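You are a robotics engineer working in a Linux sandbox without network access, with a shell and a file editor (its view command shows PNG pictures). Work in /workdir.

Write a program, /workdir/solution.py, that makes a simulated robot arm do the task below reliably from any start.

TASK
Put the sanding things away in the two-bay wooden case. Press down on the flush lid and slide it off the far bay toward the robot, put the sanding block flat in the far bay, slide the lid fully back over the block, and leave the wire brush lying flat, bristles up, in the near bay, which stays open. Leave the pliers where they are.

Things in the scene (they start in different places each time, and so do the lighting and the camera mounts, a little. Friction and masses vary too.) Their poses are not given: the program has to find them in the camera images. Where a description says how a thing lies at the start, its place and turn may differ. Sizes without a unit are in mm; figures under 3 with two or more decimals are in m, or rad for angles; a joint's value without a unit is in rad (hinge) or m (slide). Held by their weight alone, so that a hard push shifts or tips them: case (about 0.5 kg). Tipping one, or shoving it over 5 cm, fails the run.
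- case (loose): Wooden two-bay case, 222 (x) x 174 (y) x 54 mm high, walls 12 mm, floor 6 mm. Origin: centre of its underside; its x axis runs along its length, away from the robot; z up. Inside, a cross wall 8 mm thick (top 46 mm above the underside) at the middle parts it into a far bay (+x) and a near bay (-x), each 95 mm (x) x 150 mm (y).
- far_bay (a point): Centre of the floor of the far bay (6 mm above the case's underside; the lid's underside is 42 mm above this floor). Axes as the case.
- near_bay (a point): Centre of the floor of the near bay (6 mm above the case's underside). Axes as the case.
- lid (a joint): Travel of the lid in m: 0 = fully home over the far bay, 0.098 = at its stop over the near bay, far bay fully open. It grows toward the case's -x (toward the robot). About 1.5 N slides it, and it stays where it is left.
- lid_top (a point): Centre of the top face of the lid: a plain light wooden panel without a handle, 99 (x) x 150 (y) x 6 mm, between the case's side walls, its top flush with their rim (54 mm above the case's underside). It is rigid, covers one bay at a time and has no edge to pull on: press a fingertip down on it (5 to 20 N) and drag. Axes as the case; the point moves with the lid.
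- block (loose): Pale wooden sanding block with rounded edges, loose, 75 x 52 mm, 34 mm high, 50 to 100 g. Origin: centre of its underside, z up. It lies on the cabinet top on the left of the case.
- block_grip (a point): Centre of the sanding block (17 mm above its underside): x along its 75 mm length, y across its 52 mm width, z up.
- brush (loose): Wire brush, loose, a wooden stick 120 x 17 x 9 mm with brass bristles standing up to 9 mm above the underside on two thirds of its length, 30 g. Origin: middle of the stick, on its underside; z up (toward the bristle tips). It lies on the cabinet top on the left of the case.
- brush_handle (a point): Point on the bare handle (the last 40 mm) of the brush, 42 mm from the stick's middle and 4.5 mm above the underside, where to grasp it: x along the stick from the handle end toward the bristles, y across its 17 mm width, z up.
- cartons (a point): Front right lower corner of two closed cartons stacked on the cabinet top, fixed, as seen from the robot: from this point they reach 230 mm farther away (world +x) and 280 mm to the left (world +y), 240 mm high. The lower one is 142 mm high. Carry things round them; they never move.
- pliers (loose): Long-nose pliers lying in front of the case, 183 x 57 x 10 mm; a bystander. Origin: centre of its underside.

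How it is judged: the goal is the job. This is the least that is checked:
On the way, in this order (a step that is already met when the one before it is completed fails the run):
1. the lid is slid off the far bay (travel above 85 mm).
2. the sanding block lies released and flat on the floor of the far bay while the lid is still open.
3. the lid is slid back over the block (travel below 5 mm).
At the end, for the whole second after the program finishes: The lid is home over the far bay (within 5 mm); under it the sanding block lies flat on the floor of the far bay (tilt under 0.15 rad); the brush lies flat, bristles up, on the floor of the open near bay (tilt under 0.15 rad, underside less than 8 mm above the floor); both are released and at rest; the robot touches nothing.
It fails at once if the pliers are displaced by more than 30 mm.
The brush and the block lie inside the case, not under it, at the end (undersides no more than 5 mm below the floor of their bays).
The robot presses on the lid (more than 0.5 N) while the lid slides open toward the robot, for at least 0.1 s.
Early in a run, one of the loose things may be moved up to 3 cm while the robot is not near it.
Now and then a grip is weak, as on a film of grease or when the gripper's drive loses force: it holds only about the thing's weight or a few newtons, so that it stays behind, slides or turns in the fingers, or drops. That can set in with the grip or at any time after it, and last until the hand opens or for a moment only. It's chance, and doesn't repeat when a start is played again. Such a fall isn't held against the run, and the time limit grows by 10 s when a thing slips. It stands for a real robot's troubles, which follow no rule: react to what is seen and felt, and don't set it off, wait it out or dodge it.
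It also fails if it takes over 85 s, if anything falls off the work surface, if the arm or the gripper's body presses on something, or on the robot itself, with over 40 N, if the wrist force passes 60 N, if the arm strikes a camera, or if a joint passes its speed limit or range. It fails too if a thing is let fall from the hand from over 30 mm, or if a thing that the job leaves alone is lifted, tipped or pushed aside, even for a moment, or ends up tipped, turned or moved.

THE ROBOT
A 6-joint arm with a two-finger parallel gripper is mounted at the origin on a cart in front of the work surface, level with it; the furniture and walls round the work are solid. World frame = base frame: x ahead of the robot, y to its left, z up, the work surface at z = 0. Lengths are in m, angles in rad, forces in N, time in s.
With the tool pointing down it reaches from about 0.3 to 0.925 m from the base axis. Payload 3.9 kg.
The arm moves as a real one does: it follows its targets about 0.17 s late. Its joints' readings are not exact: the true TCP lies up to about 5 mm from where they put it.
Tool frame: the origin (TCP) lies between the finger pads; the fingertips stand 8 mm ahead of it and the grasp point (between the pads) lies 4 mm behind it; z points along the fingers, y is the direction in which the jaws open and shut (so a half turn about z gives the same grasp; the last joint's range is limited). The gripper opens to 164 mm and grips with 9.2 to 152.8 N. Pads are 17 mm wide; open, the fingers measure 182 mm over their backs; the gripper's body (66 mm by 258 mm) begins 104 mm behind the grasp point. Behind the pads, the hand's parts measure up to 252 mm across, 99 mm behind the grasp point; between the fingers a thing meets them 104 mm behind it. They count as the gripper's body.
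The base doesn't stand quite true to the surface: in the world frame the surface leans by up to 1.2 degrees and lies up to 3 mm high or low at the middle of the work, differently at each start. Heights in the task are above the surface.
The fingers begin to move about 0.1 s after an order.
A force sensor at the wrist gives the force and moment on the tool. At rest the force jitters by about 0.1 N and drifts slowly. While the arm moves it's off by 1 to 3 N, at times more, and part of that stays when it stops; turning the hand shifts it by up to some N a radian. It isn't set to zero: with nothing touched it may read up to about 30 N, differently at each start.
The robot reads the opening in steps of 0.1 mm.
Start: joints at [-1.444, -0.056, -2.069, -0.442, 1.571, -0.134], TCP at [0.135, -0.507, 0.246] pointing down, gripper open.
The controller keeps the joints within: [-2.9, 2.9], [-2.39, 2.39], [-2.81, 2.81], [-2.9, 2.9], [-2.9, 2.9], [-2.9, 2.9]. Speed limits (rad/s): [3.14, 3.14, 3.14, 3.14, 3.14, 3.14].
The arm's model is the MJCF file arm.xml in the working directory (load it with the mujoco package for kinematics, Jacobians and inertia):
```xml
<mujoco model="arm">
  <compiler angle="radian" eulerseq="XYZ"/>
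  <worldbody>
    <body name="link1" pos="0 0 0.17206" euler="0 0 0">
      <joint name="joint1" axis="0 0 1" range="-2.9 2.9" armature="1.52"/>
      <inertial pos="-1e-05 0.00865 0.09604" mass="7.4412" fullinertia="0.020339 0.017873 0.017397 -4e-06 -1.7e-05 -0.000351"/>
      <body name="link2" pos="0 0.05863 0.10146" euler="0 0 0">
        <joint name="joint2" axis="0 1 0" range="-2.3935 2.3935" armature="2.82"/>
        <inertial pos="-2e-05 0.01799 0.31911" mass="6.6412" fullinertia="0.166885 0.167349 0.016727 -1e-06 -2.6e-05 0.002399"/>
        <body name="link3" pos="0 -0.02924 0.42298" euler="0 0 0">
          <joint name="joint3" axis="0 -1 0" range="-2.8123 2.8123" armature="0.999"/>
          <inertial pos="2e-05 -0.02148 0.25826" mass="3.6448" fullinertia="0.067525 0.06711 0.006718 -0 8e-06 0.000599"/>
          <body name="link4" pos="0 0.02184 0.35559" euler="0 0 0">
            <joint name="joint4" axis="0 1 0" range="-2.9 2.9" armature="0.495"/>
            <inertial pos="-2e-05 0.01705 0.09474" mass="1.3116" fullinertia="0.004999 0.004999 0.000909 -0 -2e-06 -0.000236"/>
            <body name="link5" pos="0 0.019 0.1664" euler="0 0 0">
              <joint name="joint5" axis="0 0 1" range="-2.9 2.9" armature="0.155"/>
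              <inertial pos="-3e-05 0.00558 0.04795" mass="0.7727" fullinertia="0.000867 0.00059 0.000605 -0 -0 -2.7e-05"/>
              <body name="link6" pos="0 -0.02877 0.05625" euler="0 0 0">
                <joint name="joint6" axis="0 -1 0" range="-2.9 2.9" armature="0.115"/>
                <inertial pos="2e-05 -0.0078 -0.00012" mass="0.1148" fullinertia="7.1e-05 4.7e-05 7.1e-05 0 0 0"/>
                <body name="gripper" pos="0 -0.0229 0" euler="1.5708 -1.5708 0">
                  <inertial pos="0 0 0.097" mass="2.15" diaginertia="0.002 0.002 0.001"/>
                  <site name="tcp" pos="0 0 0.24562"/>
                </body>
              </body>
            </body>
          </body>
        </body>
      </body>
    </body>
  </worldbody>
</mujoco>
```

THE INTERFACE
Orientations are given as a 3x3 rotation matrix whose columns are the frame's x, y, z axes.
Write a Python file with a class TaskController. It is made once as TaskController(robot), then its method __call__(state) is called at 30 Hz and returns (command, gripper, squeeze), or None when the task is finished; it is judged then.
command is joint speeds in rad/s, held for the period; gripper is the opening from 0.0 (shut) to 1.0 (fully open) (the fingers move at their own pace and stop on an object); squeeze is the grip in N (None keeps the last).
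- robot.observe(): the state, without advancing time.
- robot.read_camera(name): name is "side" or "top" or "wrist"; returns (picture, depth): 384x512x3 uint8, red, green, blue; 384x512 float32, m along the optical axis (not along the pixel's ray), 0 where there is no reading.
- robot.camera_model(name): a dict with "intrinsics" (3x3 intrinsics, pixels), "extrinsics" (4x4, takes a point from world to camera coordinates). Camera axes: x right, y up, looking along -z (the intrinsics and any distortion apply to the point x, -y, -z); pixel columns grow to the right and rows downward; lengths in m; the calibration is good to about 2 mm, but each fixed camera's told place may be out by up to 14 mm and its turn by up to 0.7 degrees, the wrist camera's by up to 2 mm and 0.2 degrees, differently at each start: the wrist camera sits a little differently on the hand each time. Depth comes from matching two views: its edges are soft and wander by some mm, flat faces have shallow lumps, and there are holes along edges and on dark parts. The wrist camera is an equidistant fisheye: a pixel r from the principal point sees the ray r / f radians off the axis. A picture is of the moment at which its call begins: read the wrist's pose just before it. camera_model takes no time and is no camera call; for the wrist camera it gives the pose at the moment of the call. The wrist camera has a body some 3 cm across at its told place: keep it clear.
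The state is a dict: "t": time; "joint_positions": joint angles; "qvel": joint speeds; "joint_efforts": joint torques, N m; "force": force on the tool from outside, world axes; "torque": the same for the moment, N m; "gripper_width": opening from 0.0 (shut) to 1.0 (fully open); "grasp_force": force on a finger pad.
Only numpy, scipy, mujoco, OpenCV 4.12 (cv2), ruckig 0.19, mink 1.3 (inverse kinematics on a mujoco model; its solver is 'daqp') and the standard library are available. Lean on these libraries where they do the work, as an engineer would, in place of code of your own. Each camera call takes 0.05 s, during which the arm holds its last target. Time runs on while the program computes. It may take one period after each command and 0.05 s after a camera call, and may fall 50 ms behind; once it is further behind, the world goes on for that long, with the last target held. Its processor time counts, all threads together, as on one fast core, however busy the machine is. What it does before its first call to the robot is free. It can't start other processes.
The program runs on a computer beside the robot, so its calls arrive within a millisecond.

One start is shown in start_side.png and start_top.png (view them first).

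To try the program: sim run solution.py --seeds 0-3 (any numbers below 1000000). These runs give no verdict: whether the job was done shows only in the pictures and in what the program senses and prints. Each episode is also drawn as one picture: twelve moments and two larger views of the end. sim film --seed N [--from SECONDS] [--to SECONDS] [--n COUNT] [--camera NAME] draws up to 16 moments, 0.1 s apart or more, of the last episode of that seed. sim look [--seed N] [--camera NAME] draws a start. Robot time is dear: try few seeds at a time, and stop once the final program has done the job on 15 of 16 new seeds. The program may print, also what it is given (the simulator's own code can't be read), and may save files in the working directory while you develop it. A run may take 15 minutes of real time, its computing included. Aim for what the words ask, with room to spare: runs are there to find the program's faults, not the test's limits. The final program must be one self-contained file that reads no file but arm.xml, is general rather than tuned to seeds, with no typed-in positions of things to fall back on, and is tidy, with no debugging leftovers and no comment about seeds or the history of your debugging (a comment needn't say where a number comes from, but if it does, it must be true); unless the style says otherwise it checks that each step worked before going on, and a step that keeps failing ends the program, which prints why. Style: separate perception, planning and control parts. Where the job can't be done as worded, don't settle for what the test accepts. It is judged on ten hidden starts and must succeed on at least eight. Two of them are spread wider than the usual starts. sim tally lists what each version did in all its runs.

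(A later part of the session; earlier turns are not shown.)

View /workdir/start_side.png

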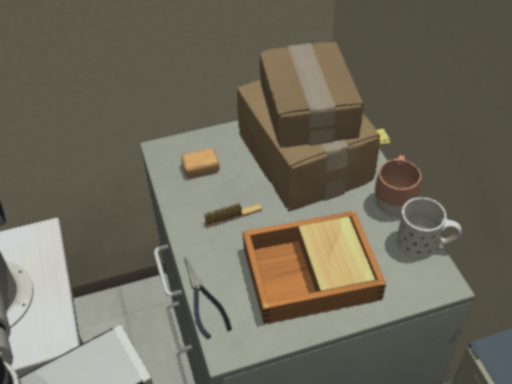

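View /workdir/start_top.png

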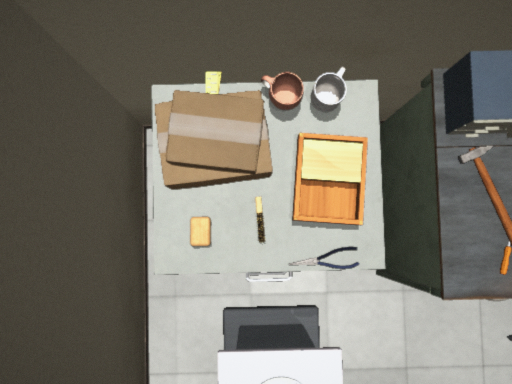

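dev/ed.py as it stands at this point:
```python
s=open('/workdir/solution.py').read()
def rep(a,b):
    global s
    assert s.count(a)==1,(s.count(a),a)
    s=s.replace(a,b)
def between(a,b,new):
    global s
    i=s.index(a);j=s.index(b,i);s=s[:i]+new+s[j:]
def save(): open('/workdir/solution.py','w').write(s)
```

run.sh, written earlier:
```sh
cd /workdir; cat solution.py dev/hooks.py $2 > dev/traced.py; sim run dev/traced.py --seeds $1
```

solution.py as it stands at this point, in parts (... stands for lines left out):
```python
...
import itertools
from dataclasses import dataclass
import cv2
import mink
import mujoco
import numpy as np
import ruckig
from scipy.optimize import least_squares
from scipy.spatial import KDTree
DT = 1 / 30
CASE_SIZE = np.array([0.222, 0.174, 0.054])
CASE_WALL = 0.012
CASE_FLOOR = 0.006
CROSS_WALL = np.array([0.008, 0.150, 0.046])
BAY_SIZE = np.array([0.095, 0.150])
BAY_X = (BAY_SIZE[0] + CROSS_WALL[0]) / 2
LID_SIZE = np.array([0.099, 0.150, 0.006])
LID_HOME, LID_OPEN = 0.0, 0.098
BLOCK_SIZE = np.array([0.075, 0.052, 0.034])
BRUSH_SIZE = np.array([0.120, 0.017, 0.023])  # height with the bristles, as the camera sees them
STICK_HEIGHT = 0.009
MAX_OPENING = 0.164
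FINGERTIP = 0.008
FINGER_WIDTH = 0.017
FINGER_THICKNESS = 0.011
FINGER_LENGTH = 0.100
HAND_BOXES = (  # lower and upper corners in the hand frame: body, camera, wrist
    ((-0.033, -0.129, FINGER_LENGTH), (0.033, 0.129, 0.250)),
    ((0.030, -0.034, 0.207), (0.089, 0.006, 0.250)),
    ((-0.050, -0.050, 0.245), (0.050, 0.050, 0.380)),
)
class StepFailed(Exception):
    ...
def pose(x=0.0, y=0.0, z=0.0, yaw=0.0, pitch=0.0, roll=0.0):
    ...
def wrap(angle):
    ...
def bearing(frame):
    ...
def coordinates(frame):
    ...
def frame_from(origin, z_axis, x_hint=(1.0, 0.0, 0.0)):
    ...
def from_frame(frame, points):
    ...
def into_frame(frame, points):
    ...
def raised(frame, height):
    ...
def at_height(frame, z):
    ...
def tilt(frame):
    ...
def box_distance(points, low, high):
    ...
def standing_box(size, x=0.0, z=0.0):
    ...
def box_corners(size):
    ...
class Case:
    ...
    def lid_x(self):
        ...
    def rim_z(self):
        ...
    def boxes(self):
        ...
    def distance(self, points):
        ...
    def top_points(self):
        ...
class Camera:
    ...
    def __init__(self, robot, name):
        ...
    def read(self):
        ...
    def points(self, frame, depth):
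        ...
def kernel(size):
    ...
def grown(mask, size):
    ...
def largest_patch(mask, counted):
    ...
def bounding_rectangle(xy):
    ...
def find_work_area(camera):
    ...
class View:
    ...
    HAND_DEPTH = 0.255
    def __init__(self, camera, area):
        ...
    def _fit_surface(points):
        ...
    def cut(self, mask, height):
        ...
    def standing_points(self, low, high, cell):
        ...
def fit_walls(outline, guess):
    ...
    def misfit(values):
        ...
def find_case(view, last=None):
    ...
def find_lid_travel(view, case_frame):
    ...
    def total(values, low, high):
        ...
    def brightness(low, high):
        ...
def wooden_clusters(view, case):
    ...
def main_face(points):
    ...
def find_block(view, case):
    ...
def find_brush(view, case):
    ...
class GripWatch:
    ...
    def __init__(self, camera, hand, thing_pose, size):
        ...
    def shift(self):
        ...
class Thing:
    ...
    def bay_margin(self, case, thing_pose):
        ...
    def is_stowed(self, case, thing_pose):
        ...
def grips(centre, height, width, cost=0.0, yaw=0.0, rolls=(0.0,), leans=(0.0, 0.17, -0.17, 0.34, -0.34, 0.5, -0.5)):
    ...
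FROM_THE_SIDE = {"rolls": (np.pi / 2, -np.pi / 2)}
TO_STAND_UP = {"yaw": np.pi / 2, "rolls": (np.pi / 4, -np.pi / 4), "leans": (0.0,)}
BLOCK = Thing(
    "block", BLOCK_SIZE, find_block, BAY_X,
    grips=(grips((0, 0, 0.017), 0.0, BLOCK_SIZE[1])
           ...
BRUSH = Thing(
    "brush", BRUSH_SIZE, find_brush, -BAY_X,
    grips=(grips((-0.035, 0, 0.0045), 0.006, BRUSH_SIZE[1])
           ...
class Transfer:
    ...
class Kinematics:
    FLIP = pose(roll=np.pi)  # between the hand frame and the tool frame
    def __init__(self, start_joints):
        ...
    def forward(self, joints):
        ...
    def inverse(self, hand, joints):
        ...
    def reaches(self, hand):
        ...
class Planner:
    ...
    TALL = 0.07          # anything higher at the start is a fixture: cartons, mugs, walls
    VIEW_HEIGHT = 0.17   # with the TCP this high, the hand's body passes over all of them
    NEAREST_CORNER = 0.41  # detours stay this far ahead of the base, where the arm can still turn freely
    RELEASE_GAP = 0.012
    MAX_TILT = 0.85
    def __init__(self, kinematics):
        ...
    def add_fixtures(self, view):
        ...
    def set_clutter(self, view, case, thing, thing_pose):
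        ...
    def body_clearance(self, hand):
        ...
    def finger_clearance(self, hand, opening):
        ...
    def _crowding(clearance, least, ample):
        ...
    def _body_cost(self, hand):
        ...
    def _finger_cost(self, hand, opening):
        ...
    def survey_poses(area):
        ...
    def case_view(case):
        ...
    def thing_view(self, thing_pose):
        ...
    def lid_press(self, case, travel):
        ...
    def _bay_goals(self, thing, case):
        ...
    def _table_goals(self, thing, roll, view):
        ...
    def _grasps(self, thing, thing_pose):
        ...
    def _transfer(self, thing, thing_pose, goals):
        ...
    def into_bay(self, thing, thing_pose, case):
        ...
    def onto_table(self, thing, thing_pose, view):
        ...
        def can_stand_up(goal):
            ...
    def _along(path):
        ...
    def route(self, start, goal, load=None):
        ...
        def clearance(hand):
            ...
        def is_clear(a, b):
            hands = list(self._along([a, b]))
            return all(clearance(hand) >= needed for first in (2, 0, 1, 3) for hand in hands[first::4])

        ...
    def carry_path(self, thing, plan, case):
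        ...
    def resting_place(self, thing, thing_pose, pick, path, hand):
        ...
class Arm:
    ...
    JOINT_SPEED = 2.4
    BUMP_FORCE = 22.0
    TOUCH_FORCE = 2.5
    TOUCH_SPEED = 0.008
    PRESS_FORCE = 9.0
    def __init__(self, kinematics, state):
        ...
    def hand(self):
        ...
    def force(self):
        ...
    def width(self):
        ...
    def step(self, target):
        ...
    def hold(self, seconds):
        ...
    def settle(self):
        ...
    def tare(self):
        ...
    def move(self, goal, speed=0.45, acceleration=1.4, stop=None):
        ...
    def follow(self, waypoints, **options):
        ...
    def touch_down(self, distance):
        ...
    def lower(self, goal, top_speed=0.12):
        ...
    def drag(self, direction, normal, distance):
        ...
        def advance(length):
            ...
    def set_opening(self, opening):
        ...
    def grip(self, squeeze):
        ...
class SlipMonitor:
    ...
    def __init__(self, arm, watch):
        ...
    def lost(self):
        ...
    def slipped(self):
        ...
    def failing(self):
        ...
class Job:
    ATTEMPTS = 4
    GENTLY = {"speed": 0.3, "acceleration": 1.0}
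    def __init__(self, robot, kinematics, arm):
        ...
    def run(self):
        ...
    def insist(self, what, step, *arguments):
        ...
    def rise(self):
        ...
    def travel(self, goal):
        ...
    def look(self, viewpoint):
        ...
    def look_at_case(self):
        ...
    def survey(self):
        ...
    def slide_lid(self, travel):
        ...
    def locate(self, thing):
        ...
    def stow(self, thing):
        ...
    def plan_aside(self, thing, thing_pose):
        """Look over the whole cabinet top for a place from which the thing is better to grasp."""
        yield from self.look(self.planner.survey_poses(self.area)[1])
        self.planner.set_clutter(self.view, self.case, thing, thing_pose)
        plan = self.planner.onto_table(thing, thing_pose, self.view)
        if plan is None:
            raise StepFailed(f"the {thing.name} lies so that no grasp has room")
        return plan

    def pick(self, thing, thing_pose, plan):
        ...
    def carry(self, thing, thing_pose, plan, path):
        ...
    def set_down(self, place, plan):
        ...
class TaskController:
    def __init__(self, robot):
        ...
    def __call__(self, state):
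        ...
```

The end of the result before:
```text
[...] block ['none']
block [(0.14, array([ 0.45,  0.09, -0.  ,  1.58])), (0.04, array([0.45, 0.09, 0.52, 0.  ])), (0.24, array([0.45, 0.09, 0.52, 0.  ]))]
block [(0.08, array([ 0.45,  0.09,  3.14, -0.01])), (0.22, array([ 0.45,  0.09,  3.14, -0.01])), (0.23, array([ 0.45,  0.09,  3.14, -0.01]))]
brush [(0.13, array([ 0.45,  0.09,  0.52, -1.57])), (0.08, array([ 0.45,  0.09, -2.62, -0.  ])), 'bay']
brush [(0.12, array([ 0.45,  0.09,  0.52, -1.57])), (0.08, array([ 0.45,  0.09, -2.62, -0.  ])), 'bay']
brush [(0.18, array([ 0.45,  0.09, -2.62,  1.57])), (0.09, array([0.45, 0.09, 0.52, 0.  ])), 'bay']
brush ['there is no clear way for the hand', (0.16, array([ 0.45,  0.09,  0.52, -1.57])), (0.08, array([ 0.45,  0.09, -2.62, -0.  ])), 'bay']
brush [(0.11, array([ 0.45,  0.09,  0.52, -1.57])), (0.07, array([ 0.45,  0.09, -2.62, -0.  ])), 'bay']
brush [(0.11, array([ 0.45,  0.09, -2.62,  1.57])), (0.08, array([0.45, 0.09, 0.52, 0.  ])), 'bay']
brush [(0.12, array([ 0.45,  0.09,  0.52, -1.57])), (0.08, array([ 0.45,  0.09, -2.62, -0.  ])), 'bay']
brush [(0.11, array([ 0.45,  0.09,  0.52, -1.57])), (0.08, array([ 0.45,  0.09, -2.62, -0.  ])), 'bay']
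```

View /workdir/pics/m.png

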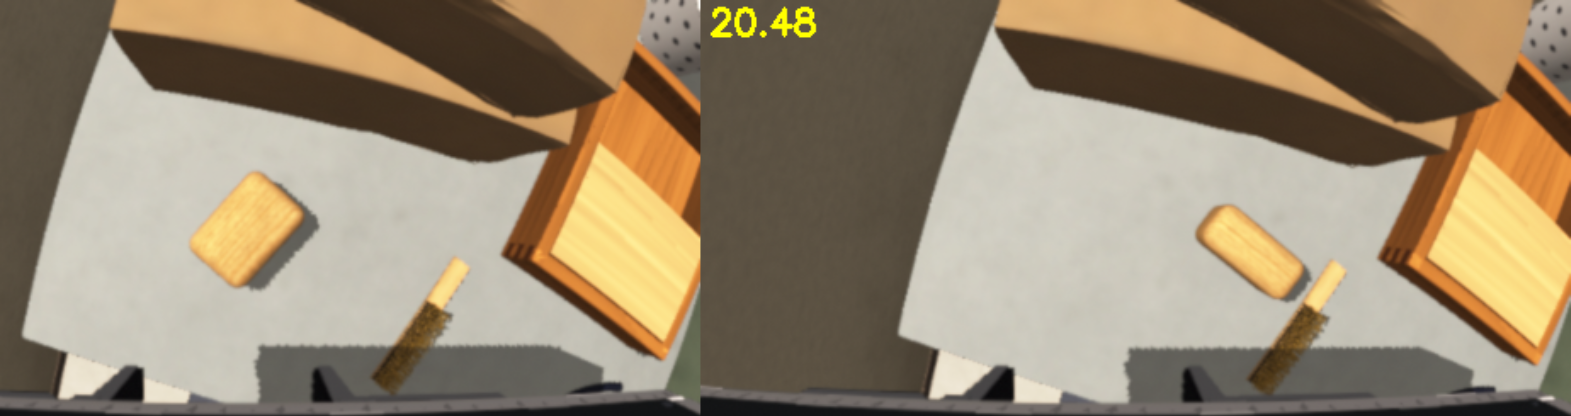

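```bash
cd /workdir/dev; python - <<'E'
from ed import *
rep('''            return all(clearance(hand) >= needed for first in (2, 0, 1, 3) for hand in hands[first::4])
''','''            return (all(clearance(hand) >= needed for first in (2, 0, 1, 3) for hand in hands[first::4])
                    and all(self.kinematics.reaches(hand) for hand in hands[2::4] if tilt(hand) > 0.25))
''')
rep('''no grasp has room")
        return plan
''','''no grasp has room")
        yield from self.travel(self.planner.thing_view(thing_pose))
        return plan
''')
save()
E
cd ..; OMP_NUM_THREADS=1 python dev/stress.py | head -4
cat > dev/drop.py <<'E'

def _fault(s,st,o):
    j=_S['job']
    if 'ys' not in _S:
        _S['ys']=list(np.random.default_rng(int(abs(st['force'][0]))).uniform(.03,.17,2));_S['done']=set();_S['until']=0;print('drop offsets',_S['ys'])
    if j.held is not None:
        k=int(j.held.width<.03)
        if k not in _S['done'] and s.arm.hand[2,3]>.07 and into_frame(j.case.pose,s.arm.hand[:3,3])[1]<_S['ys'][k]:
            _S['done'].add(k);_S['until']=st['t']+.25;_S['w']=j.held.width+.004;print('DROP',st['t'],s.arm.hand[:3,3])
    if st['t']<_S['until']: return o[0],_S['w']/MAX_OPENING,o[2]
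    return o
_S['fault']=_fault
E
bash dev/run.sh 2,4,5,6 dev/drop.py | grep -v ' case '
```

```text
6141
brush carry there is no clear way for the hand [ 0.6332 -0.1476 -0.3275] [ 0.4746  0.2282 -2.394 ]
brush carry there is no clear way for the hand [ 0.5718 -0.1915  0.0168] [ 0.4574  0.2418 -2.3232]
194 2 [0.1492 0.2897 0.4697]
seed 2: ran (75.86 s, 0.46 s of it while the program computed)
  peaks (forces smoothed over 0.04 s; joint_speed as a share of its limit): {'wrist_N': 12.69, 'joint_speed': 0.6}
  printed:
    drop offsets [np.float64(0.11917463622500361), np.float64(0.06777013992694184)]
    3.43 block (array([ 0.4903,  0.1601,  0.0052, -0.4477, -0.0049,  0.0142]), 'margin -241.8', 'z -1.3')
    3.43 brush (array([ 0.4607,  0.0125,  0.0041,  2.8684,  0.0073, -0.0131]), 'margin -160.6', 'z -0.6')
      touch 7.93 True after 9.2 of 16
    13.62 block (array([ 0.4888,  0.165 ,  0.0057, -0.4501, -0.0049,  0.0173]), 'margin -238.3', 'z 1.2')
      plan 0.06s [-0.453  -0.1749  0.0175] [-0.1618 -0.179   0.0109] 0.052 0.078 clr [0.0286 0.0279 0.02  ]
    DROP 18.5333 [ 0.4836 -0.0007  0.0921]
    18.9 s: close to the goal, the grip on the block does not hold.
    21.65 block None
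    21.6 s: attempt 1 to put the block away failed: the block does not lie flat in its bay.
    22.97 block (array([ 0.4542, -0.0958,  0.0029,  0.7995, -0.0151, -0.0006]), 'margin -233.0', 'z -0.4')
    24.42 block (array([ 0.4534, -0.0964,  0.0019,  0.7858, -0.0139, -0.0012]), 'margin -233.9', 'z -1.4')
      plan 0.07s [ 0.7858 -0.0139 -0.0012] [-0.1527 -0.0093  0.012 ] 0.052 0.078 clr [0.03  0.03  0.019]
      touch 32.16 True after 6.0 of 9
    34.23 block (array([ 0.6879, -0.1475,  0.0089, -0.1478, -0.0091,  0.0109]), 'margin 5.3', 'z 5.1')
      touch 36.96 True after 4.4 of 16
    42.31 brush (array([ 0.4613,  0.0149,  0.0033,  2.8624,  0.0083, -0.0137]), 'margin -156.9', 'z 0.4')
      plan 0.04s [-0.2792 -0.0083  0.0137] [-1.7298  0.0108  0.0088] 0.017 0.043 clr [0.0229 0.03   0.02  ]
    DROP 46.4583 [ 0.4875 -0.0494  0.0789]
    46.7 s: close to the goal, the grip on the brush does not hold.
    49.56 brush None
    49.6 s: attempt 1 to put the brush away failed: the brush does not lie flat in its bay.
    50.91 brush (array([ 0.4498, -0.0646,  0.0031,  2.9789,  0.0095, -0.0122]), 'margin -157.4', 'z -0.4')
    52.33 brush (array([ 0.4475, -0.0629,  0.0024,  2.9582,  0.0089, -0.0114]), 'margin -160.2', 'z -1.1')
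      plan 0.05s [-0.1834 -0.0089  0.0114] [-1.7309  0.0122  0.0095] 0.017 0.043 clr [0.03 0.03 0.02]
      touch 56.08 True after 2.4 of 9
    57.0 s: attempt 2 to put the brush away failed: the grip on the brush does not hold.
    58.08 brush (array([ 0.4477, -0.0638,  0.0024,  2.952 ,  0.0088, -0.0112]), 'margin -159.9', 'z -1.1')
      plan 0.04s [-0.1896 -0.0088  0.0112] [-1.7309  0.0122  0.0095] 0.017 0.043 clr [0.03 0.03 0.02]
      touch 61.83 True after 2.5 of 9
    62.7 s: attempt 3 to put the brush away failed: the grip on the brush does not hold.
    63.83 brush (array([ 0.4474, -0.0645,  0.0024,  2.9404,  0.0086, -0.0114]), 'margin -160.1', 'z -1.1')
      plan 0.05s [-0.2012 -0.0086  0.0114] [-1.7309  0.0122  0.0095] 0.017 0.043 clr [0.03 0.03 0.02]
      touch 71.66 True after 5.1 of 9
    74.33 brush (array([ 0.5872, -0.1308,  0.0078,  1.4085, -0.0109, -0.009 ]), 'margin 14.4', 'z 4.9')
    Done: the block is under the closed lid and the brush lies in the near bay.
    id 258556 herr -3.6 max shift 0.7 {2466, 2242, 233, 239, 245, 218}
seed 4: ran (56.01 s, 0.29 s of it while the program computed)
  peaks (forces smoothed over 0.04 s; joint_speed as a share of its limit): {'wrist_N': 13.89, 'joint_speed': 0.76}
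  printed:
    drop offsets [np.float64(0.14633766464447562), np.float64(0.08053253335679592)]
    3.2 block (array([ 0.5018,  0.1519,  0.0059, -0.6464,  0.0015, -0.007 ]), 'margin -256.4', 'z -0.7')
    3.2 brush (array([ 0.4245, -0.0225,  0.0066, -3.1303, -0.0054,  0.0046]), 'margin -153.3', 'z -1.2')
      touch 7.4 True after 6.6 of 16
    13.12 block (array([ 0.4949,  0.1706,  0.0058, -0.6641,  0.0017, -0.0048]), 'margin -276.9', 'z 0.5')
      plan 0.05s [-0.6614 -0.4983 -0.0055] [-0.1556 -0.4958 -0.0082] 0.052 0.078 clr [0.03 0.03 0.02]
    DROP 18.1167 [ 0.5119 -0.0023  0.1   ]
    18.4 s: close to the goal, the grip on the block does not hold.
    21.47 block (array([ 0.544 ,  0.0085,  0.0056, -0.9292, -0.0021, -0.0076]), 'margin -129.2', 'z -0.4')
    21.5 s: attempt 1 to put the block away failed: the block does not lie flat in its bay.
    22.65 block (array([ 0.5455,  0.0119,  0.0061, -0.9071, -0.0006, -0.0067]), 'margin -132.6', 'z 0.1')
      plan 0.04s [ 0.664  -0.3333 -0.0007] [-0.1538 -0.3362 -0.0073] 0.075 0.101 clr [0.03   0.03   0.0177]
      touch 29.82 True after 1.0 of 9
    31.96 block (array([ 0.644 , -0.1691,  0.0121,  1.4026,  0.0073,  0.0043]), 'margin 19.3', 'z 5.5')
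      touch 34.73 True after 4.5 of 16
    38.8 s: attempt 1 to close the lid failed: the lid stands at 4 mm.
      lower stopped 40.16 21.4 above
      touch 42.73 False after 16.0 of 16
    42.7 s: attempt 2 to close the lid failed: the fingertips did not meet the lid at its height.
      lower stopped 45.44 21.6 above
      touch 47.98 False after 16.0 of 16
    48.0 s: attempt 3 to close the lid failed: the fingertips did not meet the lid at its height.
      touch 52.19 True after 5.5 of 16
    54.7 s: attempt 4 to close the lid failed: the lid stands at 4 mm.
    Stopped: could not close the lid: the lid stands at 4 mm.
    id 258542 herr -1.6 max shift 2.8 {2116, 2062}
seed 5: ran (72.28 s, 0.44 s of it while the program computed)
  peaks (forces smoothed over 0.04 s; joint_speed as a share of its limit): {'wrist_N': 29.87, 'joint_speed': 0.7}
  printed:
    drop offsets [np.float64(0.04199088340010741), np.float64(0.06315347092345397)]
    3.33 block (array([ 0.5071,  0.0137,  0.0002, -0.2708, -0.0029,  0.0167]), 'margin -141.4', 'z -0.7')
    3.33 brush (array([ 0.4158,  0.1794,  0.0018,  2.5789, -0.002 , -0.0168]), 'margin -280.9', 'z -1.0')
      lower stopped 6.02 15.7 above
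      touch 8.55 False after 16.0 of 16
    8.6 s: attempt 1 to open the lid failed: the fingertips did not meet the lid at its height.
      touch 13.0 True after 6.2 of 16
    18.48 block (array([ 0.5063,  0.0142,  0.001 , -0.26  , -0.0029,  0.0171]), 'margin -139.2', 'z 0.4')
      plan 0.06s [-0.263  -0.1728  0.0173] [-0.0837 -0.1753  0.014 ] 0.052 0.078 clr [0.03 0.03 0.02]
      touch 22.89 True after 8.3 of 9
    23.8 s: attempt 1 to put the block away failed: the grip on the block does not hold.
    24.89 block (array([ 0.5066,  0.0132,  0.0011, -0.2458, -0.0035,  0.0171]), 'margin -138.5', 'z 0.5')
      plan 0.06s [-0.2488 -0.1734  0.0173] [-0.0837 -0.1753  0.014 ] 0.052 0.078 clr [0.03 0.03 0.02]
    DROP 29.3417 [ 0.5478 -0.115   0.0909]
    29.8 s: close to the goal, the grip on the block does not hold.
    30.6 s: attempt 2 to put the block away failed: the hand ran into something.
    33.16 block (array([ 0.5771, -0.1509,  0.0522, -0.2368, -0.003 ,  0.0155]), 'margin -54.9', 'z 53.3')
      plan 0.10s [-0.2368 -0.003   0.0155] [-0.0814 -0.0053  0.0138] 0.052 0.078 clr [0.03   0.03   0.0083]
      touch 37.35 True after 8.0 of 9
    38.1 s: attempt 3 to put the block away failed: the grip on the block does not hold.
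    40.13 block (array([ 0.5744, -0.1545,  0.0524, -0.2535, -0.0031,  0.0152]), 'margin -56.9', 'z 53.6')
      plan 0.11s [-0.2535 -0.0031  0.0152] [-0.0809 -0.0054  0.0136] 0.052 0.078 clr [0.03   0.03   0.0086]
      touch 46.12 True after 3.8 of 9
    48.19 block (array([ 0.6361, -0.1679,  0.0043, -0.0794, -0.0057,  0.0138]), 'margin 8.5', 'z 5.4')
      touch 50.92 True after 4.5 of 16
    55.0 s: attempt 1 to close the lid failed: the lid stands at 3 mm.
      touch 57.83 True after 5.4 of 16
    60.3 s: attempt 2 to close the lid failed: the lid stands at 4 mm.
      touch 63.12 True after 5.0 of 16
    65.6 s: attempt 3 to close the lid failed: the lid stands at 4 mm.
      touch 68.42 True after 5.0 of 16
    70.9 s: attempt 4 to close the lid failed: the lid stands at 4 mm.
    Stopped: could not close the lid: the lid stands at 4 mm.
    id 258590 herr -1.2 max shift 0.7 {2288, 2257, 2331, 2156}
seed 6: ran (63.78 s, 0.17 s of it while the program computed)
  peaks (forces smoothed over 0.04 s; joint_speed as a share of its limit): {'wrist_N': 15.71, 'joint_speed': 0.64}
  printed:
    drop offsets [np.float64(0.10534300920607205), np.float64(0.07805792177386739)]
    3.2 block (array([ 0.472 , -0.009 ,  0.0063, -0.1744,  0.0073,  0.0016]), 'margin -137.5', 'z -0.3')
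    3.2 brush (array([ 0.4301,  0.2251,  0.0063, -2.5775, -0.0043, -0.0061]), 'margin -358.3', 'z -1.2')
      lower stopped 5.75 21.1 above
      touch 8.25 False after 16.0 of 16
    8.2 s: attempt 1 to open the lid failed: the fingertips did not meet the lid at its height.
      touch 12.8 True after 7.3 of 16
    18.38 block (array([ 0.4551, -0.017 ,  0.0074, -0.0979,  0.0074,  0.002 ]), 'margin -150.9', 'z 0.6')
      plan 0.08s [-0.0979  0.0074  0.002 ] [-0.0432  0.0083 -0.    ] 0.052 0.078 clr [0.03   0.03   0.0156]
    DROP 22.425 [ 0.5096 -0.0724  0.0956]
    22.9 s: close to the goal, the grip on the block does not hold.
      lower stopped 24.51 22.0 above
      touch 25.27 True after 0.3 of 9
    28.46 block (array([ 0.5865, -0.1119,  0.0112, -1.4856,  0.0012, -0.0082]), 'margin 1.2', 'z 5.4')
      touch 31.23 True after 4.6 of 16
    35.3 s: attempt 1 to close the lid failed: the lid stands at 4 mm.
    37.12 brush (array([ 0.4346,  0.2265,  0.0083, -2.5764, -0.0036, -0.0095]), 'margin -345.6', 'z 1.2')
      plan 0.04s [ 0.5635 -0.1664  0.0097] [-1.4859 -0.1687 -0.0084] 0.017 0.043 clr [0.03 0.03 0.02]
    DROP 43.0583 [ 0.483  -0.0853  0.083 ]
    43.6 s: close to the goal, the grip on the brush does not hold.
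    46.14 brush (array([ 0.4932, -0.152 ,  0.0115,  2.0992, -0.0044,  0.007 ]), 'margin -1.0', 'z 5.1')
      touch 49.04 True after 5.3 of 16
    51.6 s: attempt 1 to leave the lid closed failed: the lid stands at 4 mm.
      touch 54.41 True after 5.0 of 16
    56.9 s: attempt 2 to leave the lid closed failed: the lid stands at 5 mm.
      touch 59.71 True after 5.0 of 16
    62.2 s: attempt 3 to leave the lid closed failed: the lid stands at 5 mm.
    Done: the block is under the closed lid and the brush lies in the near bay.
    id 258563 herr -2.3 max shift 99.9 {2451, 235}
seed 2 drawn, picture: /workdir/pics/film_11_2.png
seed 4 drawn, picture: /workdir/pics/film_11_4.png
seed 5 drawn, picture: /workdir/pics/film_11_5.png
seed 6 drawn, picture: /workdir/pics/film_11_6.png
4 run
```

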